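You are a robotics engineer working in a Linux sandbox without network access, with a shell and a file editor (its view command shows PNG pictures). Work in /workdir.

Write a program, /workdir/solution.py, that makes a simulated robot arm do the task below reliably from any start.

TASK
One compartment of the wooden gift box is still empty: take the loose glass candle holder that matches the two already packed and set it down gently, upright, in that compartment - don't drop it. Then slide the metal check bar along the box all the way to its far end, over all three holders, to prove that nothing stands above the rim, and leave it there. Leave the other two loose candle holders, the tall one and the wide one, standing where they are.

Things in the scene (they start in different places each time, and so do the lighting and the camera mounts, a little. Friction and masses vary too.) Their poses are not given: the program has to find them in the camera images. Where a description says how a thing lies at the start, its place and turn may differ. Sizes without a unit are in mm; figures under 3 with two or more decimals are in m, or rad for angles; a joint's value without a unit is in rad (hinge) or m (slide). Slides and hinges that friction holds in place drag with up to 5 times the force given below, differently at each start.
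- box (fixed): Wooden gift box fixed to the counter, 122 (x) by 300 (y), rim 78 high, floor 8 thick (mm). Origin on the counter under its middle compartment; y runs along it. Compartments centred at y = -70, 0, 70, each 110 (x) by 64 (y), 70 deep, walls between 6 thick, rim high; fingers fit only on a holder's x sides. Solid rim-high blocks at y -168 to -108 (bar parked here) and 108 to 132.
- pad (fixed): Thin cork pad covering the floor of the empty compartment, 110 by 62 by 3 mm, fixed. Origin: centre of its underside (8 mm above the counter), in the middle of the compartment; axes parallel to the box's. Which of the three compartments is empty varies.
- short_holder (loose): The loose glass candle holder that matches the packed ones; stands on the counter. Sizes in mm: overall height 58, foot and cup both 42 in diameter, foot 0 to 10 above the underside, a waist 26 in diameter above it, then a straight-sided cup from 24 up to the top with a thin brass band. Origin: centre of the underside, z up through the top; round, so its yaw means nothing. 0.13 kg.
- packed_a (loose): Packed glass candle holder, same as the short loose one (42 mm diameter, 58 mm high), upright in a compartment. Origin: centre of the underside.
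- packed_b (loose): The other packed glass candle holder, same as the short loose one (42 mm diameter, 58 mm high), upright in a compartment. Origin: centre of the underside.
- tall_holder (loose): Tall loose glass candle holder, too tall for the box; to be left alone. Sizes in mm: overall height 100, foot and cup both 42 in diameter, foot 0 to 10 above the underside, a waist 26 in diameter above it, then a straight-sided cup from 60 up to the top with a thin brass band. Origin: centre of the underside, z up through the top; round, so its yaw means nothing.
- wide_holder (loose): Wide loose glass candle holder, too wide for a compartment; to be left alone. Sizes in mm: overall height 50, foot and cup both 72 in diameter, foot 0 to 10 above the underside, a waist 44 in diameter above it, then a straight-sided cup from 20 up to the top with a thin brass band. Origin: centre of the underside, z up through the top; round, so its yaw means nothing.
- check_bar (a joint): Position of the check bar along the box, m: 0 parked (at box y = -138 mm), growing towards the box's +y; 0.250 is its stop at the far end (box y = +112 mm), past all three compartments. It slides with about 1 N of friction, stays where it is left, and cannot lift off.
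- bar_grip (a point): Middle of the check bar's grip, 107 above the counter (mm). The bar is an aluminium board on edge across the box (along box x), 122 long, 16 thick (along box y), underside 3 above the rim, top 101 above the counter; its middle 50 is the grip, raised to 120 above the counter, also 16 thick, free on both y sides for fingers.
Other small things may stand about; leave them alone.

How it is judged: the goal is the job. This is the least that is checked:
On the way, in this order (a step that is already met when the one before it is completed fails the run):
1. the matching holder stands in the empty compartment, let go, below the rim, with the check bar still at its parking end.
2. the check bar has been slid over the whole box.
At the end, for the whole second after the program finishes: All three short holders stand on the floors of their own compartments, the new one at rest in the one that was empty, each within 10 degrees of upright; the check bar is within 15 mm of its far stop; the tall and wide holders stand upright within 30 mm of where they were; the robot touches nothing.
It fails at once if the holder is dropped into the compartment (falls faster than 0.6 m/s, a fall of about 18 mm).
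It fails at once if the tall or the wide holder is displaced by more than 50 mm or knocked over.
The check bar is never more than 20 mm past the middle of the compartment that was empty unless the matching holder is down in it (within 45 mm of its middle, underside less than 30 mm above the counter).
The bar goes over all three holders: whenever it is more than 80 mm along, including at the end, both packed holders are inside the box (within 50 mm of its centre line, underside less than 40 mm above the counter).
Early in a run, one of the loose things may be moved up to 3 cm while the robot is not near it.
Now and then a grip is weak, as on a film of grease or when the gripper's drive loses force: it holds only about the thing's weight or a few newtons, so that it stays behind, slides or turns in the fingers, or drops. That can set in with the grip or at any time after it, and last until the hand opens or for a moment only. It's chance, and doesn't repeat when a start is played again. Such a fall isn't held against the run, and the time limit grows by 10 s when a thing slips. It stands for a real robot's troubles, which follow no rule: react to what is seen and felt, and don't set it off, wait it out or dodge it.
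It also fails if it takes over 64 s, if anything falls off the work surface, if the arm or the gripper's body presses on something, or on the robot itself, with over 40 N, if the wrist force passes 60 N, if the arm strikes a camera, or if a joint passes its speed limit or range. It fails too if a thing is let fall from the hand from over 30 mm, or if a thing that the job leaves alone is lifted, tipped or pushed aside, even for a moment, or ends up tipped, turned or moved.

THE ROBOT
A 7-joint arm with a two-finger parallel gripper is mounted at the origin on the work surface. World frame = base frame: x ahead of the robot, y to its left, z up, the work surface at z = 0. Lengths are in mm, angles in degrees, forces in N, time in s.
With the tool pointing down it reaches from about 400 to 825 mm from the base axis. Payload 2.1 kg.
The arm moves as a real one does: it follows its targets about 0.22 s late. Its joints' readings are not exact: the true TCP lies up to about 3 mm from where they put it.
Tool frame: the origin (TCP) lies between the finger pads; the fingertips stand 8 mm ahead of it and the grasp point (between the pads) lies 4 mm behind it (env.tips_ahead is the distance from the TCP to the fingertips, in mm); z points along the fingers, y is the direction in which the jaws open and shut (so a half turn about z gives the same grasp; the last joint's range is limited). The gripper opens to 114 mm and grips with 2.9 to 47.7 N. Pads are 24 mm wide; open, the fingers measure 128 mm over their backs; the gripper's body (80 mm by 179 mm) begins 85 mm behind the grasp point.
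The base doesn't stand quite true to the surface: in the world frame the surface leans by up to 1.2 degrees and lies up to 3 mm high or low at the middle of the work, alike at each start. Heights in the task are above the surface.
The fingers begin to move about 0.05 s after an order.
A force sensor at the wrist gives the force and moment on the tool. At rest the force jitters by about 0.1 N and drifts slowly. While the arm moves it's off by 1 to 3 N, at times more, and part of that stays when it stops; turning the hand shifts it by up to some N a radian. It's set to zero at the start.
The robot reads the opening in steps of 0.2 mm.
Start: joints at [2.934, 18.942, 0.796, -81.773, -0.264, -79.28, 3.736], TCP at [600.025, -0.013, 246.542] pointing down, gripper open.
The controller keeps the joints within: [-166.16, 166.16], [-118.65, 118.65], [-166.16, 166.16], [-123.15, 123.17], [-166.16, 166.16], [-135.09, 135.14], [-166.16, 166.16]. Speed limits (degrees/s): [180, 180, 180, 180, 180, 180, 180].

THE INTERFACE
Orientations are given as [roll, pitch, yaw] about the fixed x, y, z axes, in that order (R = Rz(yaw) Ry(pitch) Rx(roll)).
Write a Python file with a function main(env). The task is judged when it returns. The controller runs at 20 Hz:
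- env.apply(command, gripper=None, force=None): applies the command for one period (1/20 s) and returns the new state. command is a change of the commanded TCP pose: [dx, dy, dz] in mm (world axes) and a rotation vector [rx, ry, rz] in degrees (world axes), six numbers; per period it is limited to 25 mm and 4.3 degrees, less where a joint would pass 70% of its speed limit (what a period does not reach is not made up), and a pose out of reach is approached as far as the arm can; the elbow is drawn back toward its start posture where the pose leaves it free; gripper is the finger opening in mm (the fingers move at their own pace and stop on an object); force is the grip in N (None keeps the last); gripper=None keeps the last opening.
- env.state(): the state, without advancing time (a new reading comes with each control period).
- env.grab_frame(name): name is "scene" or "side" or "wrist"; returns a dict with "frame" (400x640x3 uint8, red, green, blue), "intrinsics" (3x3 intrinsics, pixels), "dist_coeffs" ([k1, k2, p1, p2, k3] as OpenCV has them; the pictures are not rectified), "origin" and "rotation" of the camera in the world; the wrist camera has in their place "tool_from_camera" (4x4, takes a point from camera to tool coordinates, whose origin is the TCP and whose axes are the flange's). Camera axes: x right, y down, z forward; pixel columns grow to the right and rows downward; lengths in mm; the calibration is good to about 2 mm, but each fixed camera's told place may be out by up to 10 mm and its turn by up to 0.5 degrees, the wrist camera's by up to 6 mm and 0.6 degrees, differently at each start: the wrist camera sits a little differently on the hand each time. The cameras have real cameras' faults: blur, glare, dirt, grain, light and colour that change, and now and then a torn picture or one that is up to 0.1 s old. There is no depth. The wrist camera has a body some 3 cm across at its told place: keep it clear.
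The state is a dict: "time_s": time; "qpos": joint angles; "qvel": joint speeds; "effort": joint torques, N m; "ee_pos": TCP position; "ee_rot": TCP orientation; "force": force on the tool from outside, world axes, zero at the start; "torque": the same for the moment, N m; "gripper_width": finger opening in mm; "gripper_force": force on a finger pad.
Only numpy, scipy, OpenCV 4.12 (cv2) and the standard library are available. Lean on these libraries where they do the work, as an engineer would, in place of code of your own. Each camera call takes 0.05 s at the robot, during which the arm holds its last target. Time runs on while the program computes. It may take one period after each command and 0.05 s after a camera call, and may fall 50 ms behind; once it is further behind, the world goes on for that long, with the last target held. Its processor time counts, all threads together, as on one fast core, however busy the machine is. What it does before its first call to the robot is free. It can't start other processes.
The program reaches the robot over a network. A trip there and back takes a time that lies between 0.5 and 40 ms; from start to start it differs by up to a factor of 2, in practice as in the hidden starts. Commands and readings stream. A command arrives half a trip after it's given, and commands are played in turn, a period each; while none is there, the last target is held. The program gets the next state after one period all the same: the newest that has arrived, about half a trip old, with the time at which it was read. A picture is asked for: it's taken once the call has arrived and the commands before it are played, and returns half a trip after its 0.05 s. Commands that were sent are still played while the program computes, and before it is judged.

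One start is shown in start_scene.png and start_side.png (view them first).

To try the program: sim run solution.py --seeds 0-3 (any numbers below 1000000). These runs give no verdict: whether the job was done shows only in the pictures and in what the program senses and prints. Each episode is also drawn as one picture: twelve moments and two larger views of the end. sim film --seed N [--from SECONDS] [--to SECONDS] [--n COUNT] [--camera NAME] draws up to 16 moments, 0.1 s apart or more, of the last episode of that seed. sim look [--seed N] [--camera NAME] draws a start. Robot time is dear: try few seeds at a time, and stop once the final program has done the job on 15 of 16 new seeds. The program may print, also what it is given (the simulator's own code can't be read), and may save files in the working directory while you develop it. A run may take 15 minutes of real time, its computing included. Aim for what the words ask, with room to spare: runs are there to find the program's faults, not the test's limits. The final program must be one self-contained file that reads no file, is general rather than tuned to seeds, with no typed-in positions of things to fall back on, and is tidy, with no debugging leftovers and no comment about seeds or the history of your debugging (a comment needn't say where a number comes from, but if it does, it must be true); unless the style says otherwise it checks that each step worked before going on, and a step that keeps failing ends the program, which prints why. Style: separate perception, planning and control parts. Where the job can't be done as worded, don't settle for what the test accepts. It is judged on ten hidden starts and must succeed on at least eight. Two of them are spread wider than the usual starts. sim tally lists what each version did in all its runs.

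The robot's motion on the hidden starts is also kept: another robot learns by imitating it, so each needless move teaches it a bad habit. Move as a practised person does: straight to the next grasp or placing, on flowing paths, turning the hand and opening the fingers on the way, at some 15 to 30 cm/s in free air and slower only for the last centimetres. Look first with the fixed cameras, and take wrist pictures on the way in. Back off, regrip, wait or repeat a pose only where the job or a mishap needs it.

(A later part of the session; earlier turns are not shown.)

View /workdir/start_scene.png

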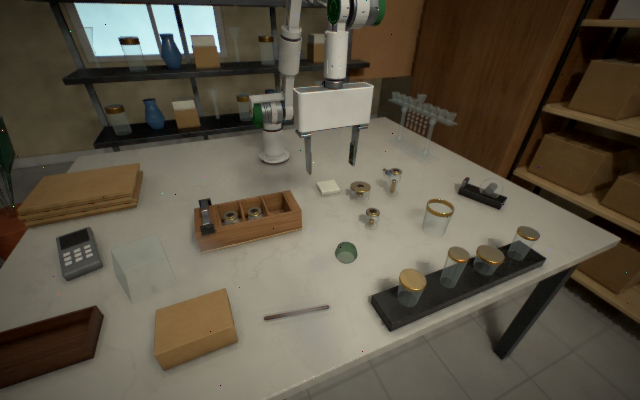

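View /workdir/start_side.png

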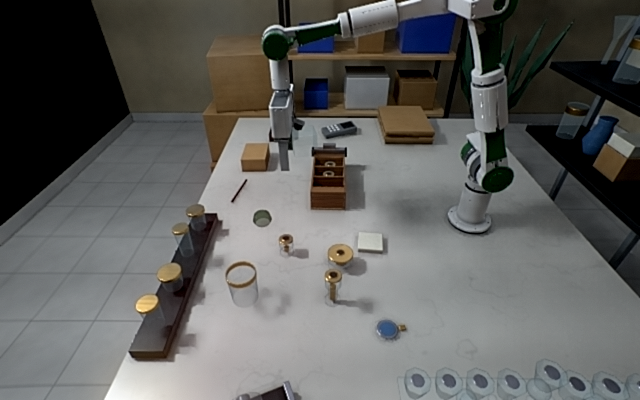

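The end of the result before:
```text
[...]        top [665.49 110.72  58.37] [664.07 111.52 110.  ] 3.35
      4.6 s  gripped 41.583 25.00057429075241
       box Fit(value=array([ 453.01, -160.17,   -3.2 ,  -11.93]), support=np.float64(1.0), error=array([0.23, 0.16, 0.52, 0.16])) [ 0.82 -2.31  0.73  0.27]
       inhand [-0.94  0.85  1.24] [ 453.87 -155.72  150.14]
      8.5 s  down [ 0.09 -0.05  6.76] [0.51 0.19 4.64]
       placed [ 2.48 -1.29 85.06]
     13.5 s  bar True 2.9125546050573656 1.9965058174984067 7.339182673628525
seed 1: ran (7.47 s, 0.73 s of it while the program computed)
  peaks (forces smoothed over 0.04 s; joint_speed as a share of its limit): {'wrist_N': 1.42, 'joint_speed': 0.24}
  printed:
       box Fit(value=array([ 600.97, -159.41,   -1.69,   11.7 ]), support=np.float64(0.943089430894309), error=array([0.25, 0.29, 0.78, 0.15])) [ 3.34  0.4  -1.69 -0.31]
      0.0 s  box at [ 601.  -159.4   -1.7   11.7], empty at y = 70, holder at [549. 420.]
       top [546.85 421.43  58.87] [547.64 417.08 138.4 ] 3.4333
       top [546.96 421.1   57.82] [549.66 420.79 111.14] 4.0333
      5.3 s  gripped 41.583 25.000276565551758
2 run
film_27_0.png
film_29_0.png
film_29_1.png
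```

View /workdir/pics/film_29_0.png

View /workdir/pics/film_29_1.png

```bash
cd /workdir; cat > dev/log.py <<'E'
import pickle,sys,numpy as np,cv2
np.set_printoptions(precision=1,suppress=True,linewidth=200)
L,F=pickle.load(open(f'/workdir/data/r{sys.argv[1]}.pkl','rb'));a,b=float(sys.argv[2]),float(sys.argv[3]);k=int(sys.argv[4]) if len(sys.argv)>4 else 1
c=np.array([600.025,-.013,246.542,0,0,0])
for i,(d,g,s) in enumerate(L):
    c=c+d
    if a<=s['time_s']<=b and i%k==0: print('%.2f'%s['time_s'],c[:3],s['ee_pos'],s['force'],'w %.1f f %.1f'%(s['gripper_width'],s['gripper_force']))
W=[f[2]['frame'] for f in F if f[0]=='wrist'];W+=[W[0]*0]*(-len(W)%3)
cv2.imwrite('/tmp/a.png',np.vstack([np.hstack(W[i:i+3]) for i in range(0,len(W),3)])[...,::-1])
E
python dev/log.py 1 5 8; echo; python dev/log.py 0 7 9.3; echo;  python dev/log.py 0 11 14.5 2
```

View /tmp/a.png

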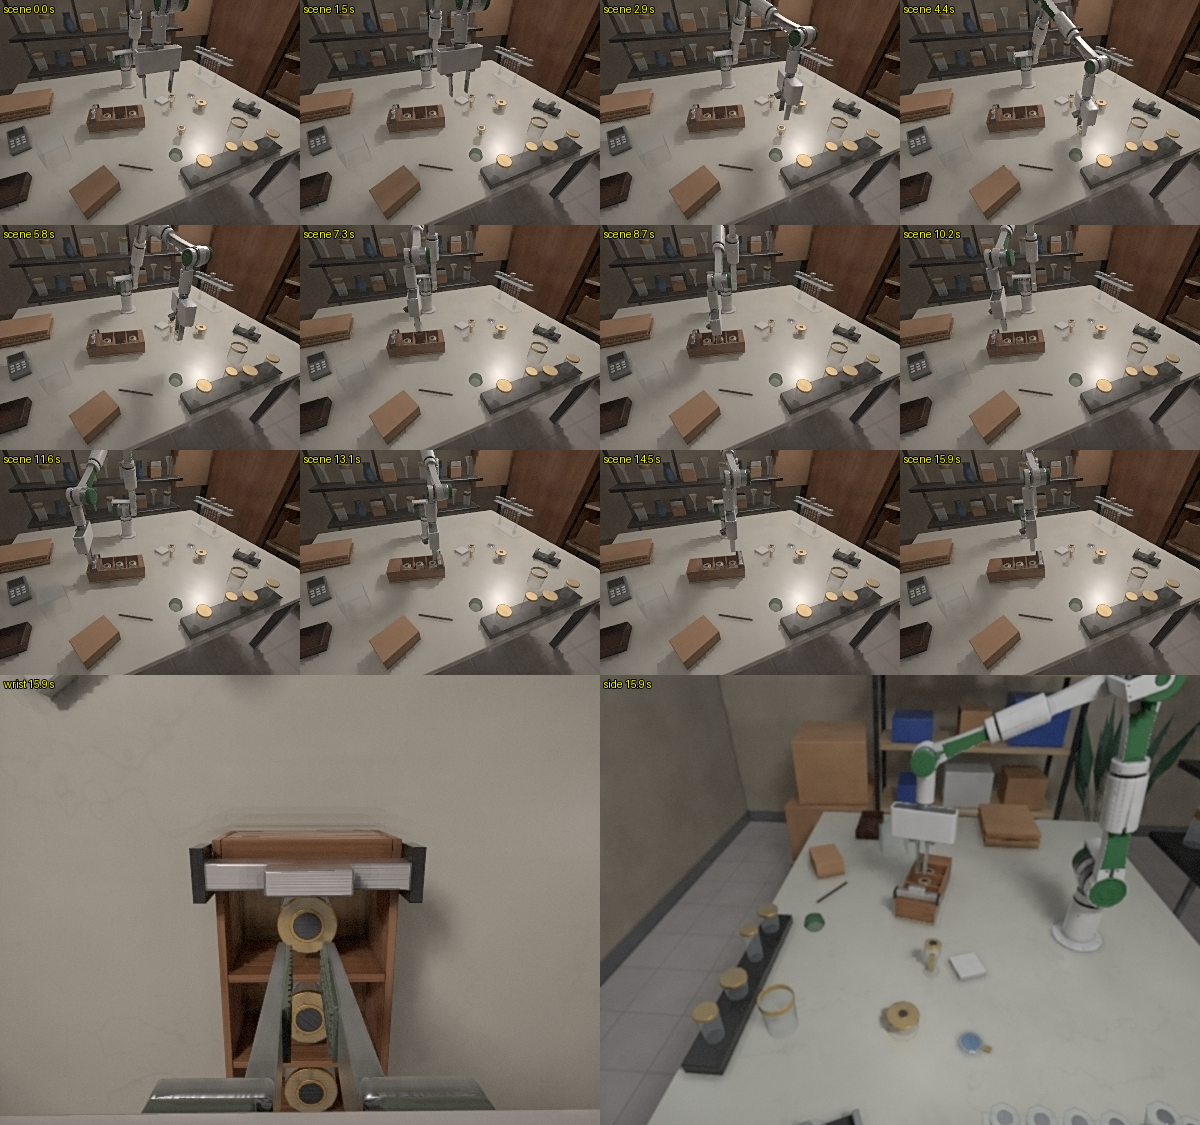

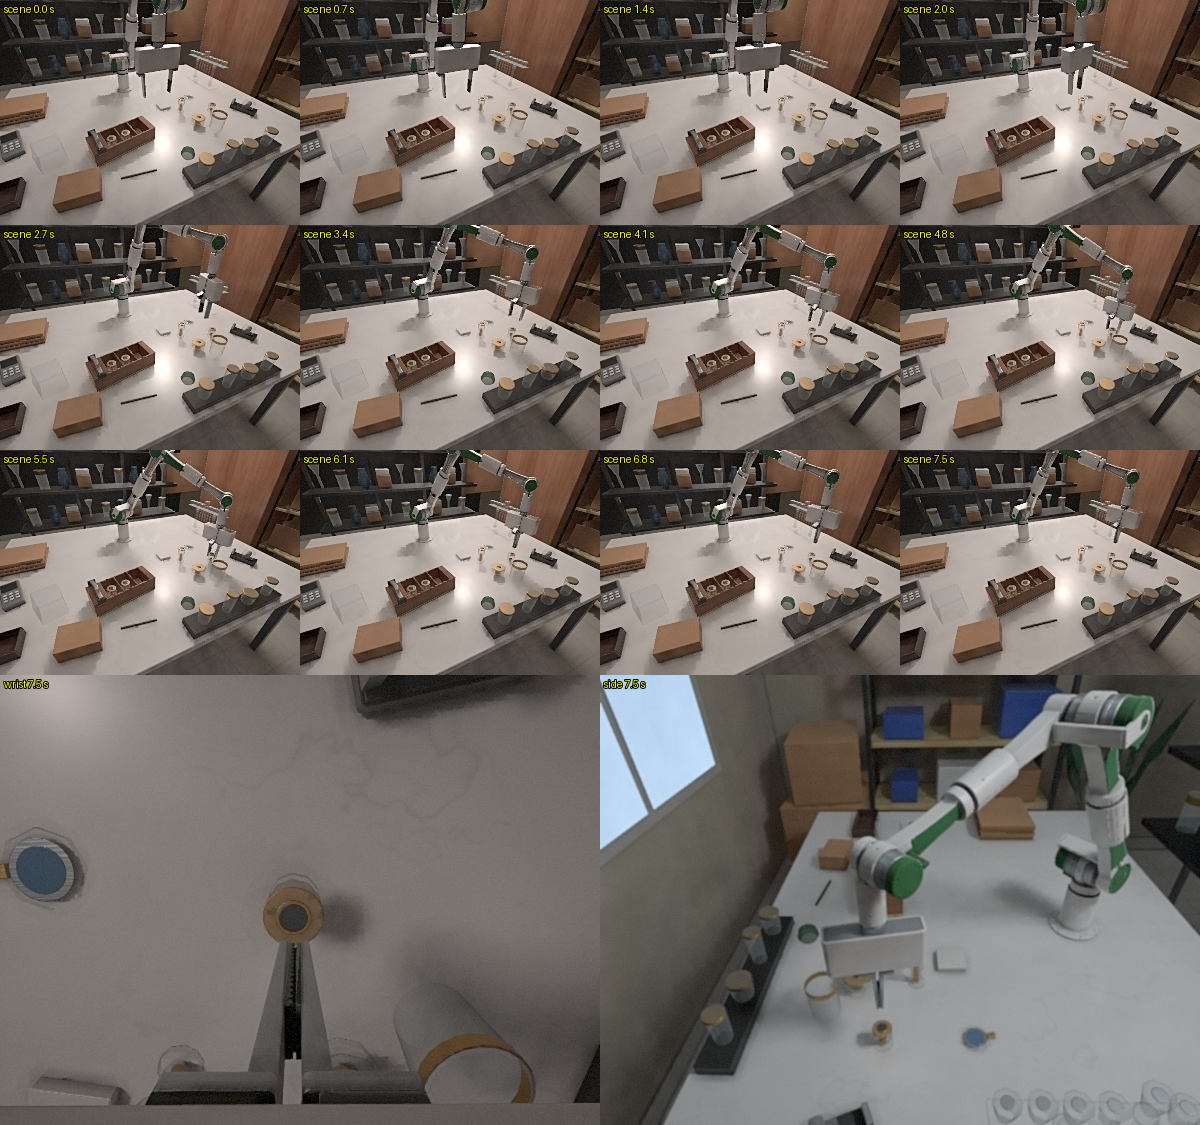

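```text
5.03 [547.  421.1  37.8] [546.5 421.7  39. ] [0.2 1.8 0.1] w 66.0 f 0.0
5.08 [547.  421.1  37.8] [546.1 422.2  38.5] [0. 2. 0.] w 65.8 f 0.0
5.12 [547.  421.1  37.8] [545.4 422.9  38.1] [0.4 1.8 0.4] w 62.3 f 0.0
5.17 [547.  421.1  37.8] [544.7 423.7  37.7] [-0.2  2.4  0.2] w 56.6 f 0.0
5.22 [547.  421.1  37.8] [544.3 423.7  37.4] [0.1 2.4 0.2] w 50.3 f 0.0
5.28 [547.  421.1  37.8] [544.4 423.7  37.3] [0.9 2.4 0.8] w 43.8 f 0.5
5.33 [547.  421.1  37.8] [544.  423.4  37.2] [-0.2  2.3  1.8] w 41.6 f 25.0
5.38 [547.  421.1  38.3] [544.1 423.4  37.2] [-0.2  2.8  1.2] w 41.6 f 25.0
5.42 [547.  421.1  40. ] [544.3 422.9  37.2] [-0.2  2.4  1.1] w 41.6 f 25.0
5.47 [547.  421.1  43.3] [544.8 422.4  37.2] [-0.3  2.3  0.8] w 41.6 f 25.0
5.53 [547.  421.1  48.1] [545.2 421.8  37.3] [ 0.3  2.1 -0.4] w 41.7 f 6.7
5.58 [547.  421.1  54.6] [545.5 421.1  37.7] [ 0.2  2.1 -0.5] w 41.9 f 4.6
5.62 [547.  421.1  62.5] [545.7 420.6  38.4] [-0.3  2.3 -0.5] w 41.9 f 4.4
5.67 [547.  421.1  71.7] [545.8 420.1  39.7] [ 0.3  2.4 -1. ] w 41.9 f 4.4
5.72 [547.  421.1  81.8] [545.9 419.5  42.8] [-0.   2.2 -1.3] w 41.9 f 4.4
5.78 [547.  421.1  92.5] [546.2 418.9  48.1] [-0.3  2.5 -1.1] w 41.9 f 4.4
5.83 [547.  421.1 103.4] [546.5 417.9  55.2] [-0.2  2.1 -1. ] w 41.7 f 4.4
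5.88 [547.  421.1 114. ] [546.8 417.6  63.7] [ 0.3  1.7 -0.5] w 39.4 f 0.0
5.92 [547.  420.9 124.1] [547.7 419.   73.2] [-0.4  2.5 -1. ] w 25.9 f 0.0
5.97 [547.  420.2 131.5] [548.5 420.3  83.2] [-0.6  2.2 -0.5] w 12.4 f 0.0
6.03 [547.1 419.8 137. ] [548.4 420.5  93.3] [ 0.2  1.9 -0. ] w 4.3 f 0.0
6.08 [547.1 419.4 140.6] [548.5 420.6 103.3] [0.5 1.4 1. ] w 1.5 f 0.0
6.12 [547.1 419.3 142.5] [548.7 420.5 112.6] [0.3 2.5 0.2] w 0.5 f 0.0

7.04 [ 452.2 -157.9  147. ] [ 460.1 -148.3  157.5] [-2.4 -1.6 -0.8] w 41.6 f 25.0
7.09 [ 452.2 -157.9  144.4] [ 457.6 -151.3  155.9] [-2.7 -0.9 -0.9] w 41.6 f 25.0
7.14 [ 452.2 -157.9  141.9] [ 455.7 -153.5  153.9] [-2.4 -1.  -0.5] w 41.6 f 25.0
7.19 [ 452.2 -157.9  139.7] [ 454.4 -154.9  152. ] [-2.2 -0.9 -0.9] w 41.6 f 25.0
7.34 [ 452.2 -158.   137.7] [ 453.  -156.9  146.1] [-1.7 -1.5 -1.4] w 41.6 f 25.0
7.39 [ 452.5 -158.4  135.2] [ 452.6 -157.1  144.2] [-2.3 -1.  -0.9] w 41.6 f 25.0
7.44 [ 452.9 -159.1  132.2] [ 452.5 -157.4  142.7] [-2.3 -0.9 -1.5] w 41.6 f 25.0
7.49 [ 453.3 -159.8  128.4] [ 452.5 -157.6  141.2] [-2.1 -0.9 -0.9] w 41.6 f 25.0
7.54 [ 453.7 -160.5  123.6] [ 452.5 -158.   139.3] [-1.9 -0.4 -1.2] w 41.6 f 25.0
7.59 [ 453.9 -160.9  117.8] [ 452.6 -158.5  136.9] [-2.1 -0.9 -1.3] w 41.6 f 25.0
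7.64 [ 454.  -161.   111.1] [ 452.8 -159.2  134.1] [-2.2 -1.1 -1.2] w 41.6 f 25.0
7.69 [ 454.  -161.   103.9] [ 453.  -160.   130.5] [-2.3 -0.7 -0.8] w 41.6 f 25.0
7.74 [ 454.  -161.    96.3] [ 453.2 -160.6  126.2] [-2.3 -0.8 -0.9] w 41.6 f 25.0
7.79 [ 454.  -161.    88.8] [ 453.5 -161.   121.1] [-2.  -0.7 -0.9] w 41.6 f 25.0
7.84 [ 454.  -161.    81.5] [ 453.8 -161.1  115.3] [-1.8 -0.9 -0.8] w 41.6 f 25.0
7.89 [ 454.  -161.    74.8] [ 453.9 -161.2  108.8] [-1.7 -0.6 -0.8] w 41.6 f 25.0
7.94 [ 454. -161.   69.] [ 454.  -161.2  102. ] [-2.5 -0.8 -0.7] w 41.6 f 25.0
7.99 [ 454.  -161.    64.2] [ 454.1 -161.2   95. ] [-3.  -1.6 -1.4] w 41.6 f 25.0
8.04 [ 454.  -161.    59.4] [ 454.  -161.2   88.2] [-2.3 -0.8 -1.6] w 41.6 f 25.0
8.09 [ 454.  -161.    55.7] [ 454.  -161.2   81.7] [-2.3 -0.7 -1.1] w 41.6 f 25.0
8.14 [ 454.  -161.    53.2] [ 453.9 -161.2   75.6] [-2.7 -1.3 -1.3] w 41.6 f 25.0
8.19 [ 454.  -161.    51.6] [ 453.9 -161.2   70.1] [-2.2 -0.7 -1.2] w 41.6 f 25.0
8.24 [ 454.  -161.    50.3] [ 453.9 -161.1   65.2] [-2.2 -1.1 -1.2] w 41.6 f 25.0
8.29 [ 454.  -161.    49.1] [ 453.9 -161.1   61.1] [-1.8 -1.1 -1.7] w 41.6 f 25.0
8.34 [ 454.  -161.    47.8] [ 453.9 -161.1   57.8] [-2.4 -1.4 -0.7] w 41.6 f 25.0
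8.39 [ 454.  -161.    46.6] [ 453.9 -161.1   55.2] [-2.3 -1.3 -1.1] w 41.6 f 25.0
8.44 [ 454.  -161.    45.3] [ 454.  -161.1   53.1] [-2.6 -1.2 -1.3] w 41.6 f 25.0
8.49 [ 454.  -161.    44.1] [ 454.1 -161.1   51.3] [-1.9 -0.9  3.9] w 41.6 f 25.0
8.54 [ 454.  -161.    47.7] [ 454.2 -161.1   51.2] [-4.2  0.2 13. ] w 41.6 f 25.0
8.59 [ 454.1 -161.1   51.3] [ 454.2 -161.1   51.1] [-6.2  0.9 19.8] w 41.6 f 25.0
8.64 [ 454.1 -161.1   51.3] [ 454.2 -161.1   51.1] [-7.2  1.  21.2] w 41.6 f 25.0
8.69 [ 454.1 -161.1   51.3] [ 454.2 -161.1   51.1] [-7.1  1.  19.8] w 41.7 f 10.7
8.74 [ 454.1 -161.1   51.3] [ 457.7 -161.1   49.3] [ 0.7 -0.6 -2. ] w 45.3 f 0.0
8.79 [ 454.1 -161.1   51.3] [ 456.5 -161.3   49.6] [-1.9 -1.7  0.5] w 50.9 f 0.0
8.84 [ 454.1 -161.1   51.9] [ 455.2 -161.2   49.5] [-2.5 -1.4 -0.1] w 56.4 f 0.0
8.89 [ 454.1 -161.1   53.8] [ 454.  -160.9   49.3] [-2.4 -1.3 -0.6] w 58.8 f 0.0
8.94 [ 454.1 -161.1   57.4] [ 453.  -160.6   49.6] [-2.4 -1.4  0.4] w 59.6 f 0.0
8.99 [ 454.1 -161.1   62.8] [ 452.4 -160.5   49.4] [-2.3 -1.2  0.1] w 59.8 f 0.0
9.04 [ 454.1 -161.1   69.7] [ 452.1 -160.6   50. ] [-2.4 -1.3 -0.1] w 60.0 f 0.0
9.09 [ 454.1 -161.1   78. ] [ 452.1 -160.6   51.5] [-2.6 -1.3 -0.3] w 60.0 f 0.0
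9.14 [ 454.1 -161.1   87.3] [ 451.8 -160.6   54.5] [-2.  -1.1 -0.1] w 60.0 f 0.0
9.19 [ 454.1 -161.1   97.1] [ 452.  -160.6   59.1] [-2.1 -1.7 -0.5] w 60.0 f 0.0
9.24 [ 454.1 -161.1  106.8] [ 452.5 -160.9   65.2] [-2.2 -1.  -0.7] w 60.0 f 0.0
9.29 [ 454.1 -161.1  116.1] [ 453.1 -161.    72.4] [-1.7 -1.3 -0.8] w 60.0 f 0.0

11.04 [ 418.  -326.   100.8] [ 418.6 -328.9  114.1] [-1.9 -1.4 -0.1] w 14.0 f 0.0
11.14 [ 419.  -321.   100.8] [ 418.2 -328.1  106.7] [-2.9 -1.3 -0.1] w 14.0 f 0.0
11.24 [ 420.8 -312.7  100.8] [ 418.4 -326.   103.2] [-2.2 -0.9 -0.2] w 14.0 f 0.0
11.34 [ 423.2 -301.1  100.8] [ 418.3 -322.8  100.5] [-2.5 -1.3 -0.5] w 14.0 f 0.0
11.44 [ 426.4 -286.3  100.8] [ 419.5 -315.7   99.4] [-2.2 -1.9 -1. ] w 14.0 f 0.0
11.54 [ 430.1 -268.7  100.8] [ 421.9 -305.6   99.7] [-2.1 -0.3 -2.1] w 14.0 f 3.2
11.64 [ 434.3 -248.8  100.8] [ 423.1 -297.3  100.7] [-1.3 -5.6 -1.1] w 14.0 f 1.5
11.74 [ 438.8 -227.4  100.8] [ 426.1 -281.8  101. ] [-1.2 -5.8 -2.3] w 14.0 f 1.5
11.84 [ 443.5 -205.2  100.8] [ 430.2 -263.2  100.9] [-2.1 -5.2 -2.3] w 14.0 f 1.5
11.94 [ 448.2 -183.   100.8] [ 434.6 -242.9  100.8] [-1.  -4.7 -3. ] w 14.0 f 1.6
12.04 [ 452.7 -161.5  100.8] [ 439.2 -221.5  100.7] [-2.1 -4.6 -3.4] w 14.0 f 1.6
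12.14 [ 456.9 -141.7  100.8] [ 444.  -199.8  100.6] [-1.4 -4.6 -3.4] w 14.0 f 1.6
12.24 [ 460.6 -124.1  100.8] [ 448.6 -178.5  100.5] [-1.8 -3.7 -3.1] w 14.0 f 1.5
12.34 [ 463.8 -109.3  100.8] [ 453.  -158.3  100.5] [-1.8 -3.7 -2.6] w 14.0 f 1.5
12.44 [466.2 -97.7 100.8] [ 456.9 -139.9  100.5] [-2.6 -3.4 -2.3] w 14.0 f 1.5
12.54 [468.2 -88.1 100.8] [ 460.3 -124.   100.5] [-1.8 -3.3 -2.4] w 14.0 f 1.4
12.64 [469.8 -80.7 100.8] [ 463.2 -110.6  100.5] [-2.2 -3.7 -2.3] w 14.0 f 1.4
12.74 [470.8 -76.  100.8] [465.9 -98.3 100.5] [-2.2 -4.  -2.1] w 14.0 f 1.3
12.84 [471.4 -73.3 100.8] [468.1 -88.1 100.6] [-2.5 -3.5 -2.2] w 14.0 f 1.3
12.94 [471.9 -70.9 100.8] [469.6 -81.  100.6] [-1.9 -3.7 -2.3] w 14.0 f 1.2
13.04 [472.4 -68.4 100.8] [470.5 -76.5 100.6] [-1.3 -3.8 -1.7] w 14.0 f 1.2
13.14 [472.9 -66.  100.8] [471.2 -73.1 100.6] [-1.  -4.1 -1.5] w 14.0 f 1.2
13.24 [473.4 -63.6 100.8] [471.8 -70.  100.6] [-1.  -3.8 -1.4] w 14.0 f 1.2
13.34 [473.9 -61.1 100.8] [472.2 -67.4 100.7] [-1.  -5.8 -0.5] w 14.0 f 0.8
13.44 [474.5 -58.7 100.8] [472.2 -67.3 100.8] [-1.2 -8.3 -3.6] w 14.0 f 3.5
13.54 [473.4 -62.6 100.8] [472.2 -67.2 100.8] [ -0.8 -10.7  -5.4] w 14.0 f 4.5
13.64 [471.5 -70.6 100.8] [472.2 -67.2 100.9] [ -0.1 -12.   -7.3] w 14.0 f 5.0
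13.74 [470.4 -76.  102.9] [472.1 -67.2 101. ] [ 0.1 -8.  -4.6] w 14.0 f 3.1
13.84 [469.4 -80.5 110.3] [471.6 -67.2 101.3] [-1.2 -3.5 -1.1] w 14.0 f 1.0
13.94 [469.1 -81.9 122.4] [470.5 -67.1 102.2] [-2.4 -2.1 -1.2] w 14.0 f 0.5
14.04 [469.1 -81.9 136.4] [469.5 -68.2 107.7] [-2.4 -0.1 -0.3] w 14.0 f 0.0
14.14 [469.1 -81.9 148.5] [470.1 -74.2 118. ] [-2.1 -0.5 -0.6] w 14.0 f 0.0
14.24 [469.1 -81.9 155.9] [469.6 -79.6 130.4] [-2.4 -1.5 -0.2] w 14.0 f 0.0
14.34 [469.1 -81.9 158. ] [469.5 -80.3 142. ] [-2.2 -1.1  0.3] w 14.0 f 0.0
14.44 [469.1 -81.9 158. ] [469.9 -80.2 150.4] [-2.  -0.9 -0.4] w 14.0 f 0.0
```

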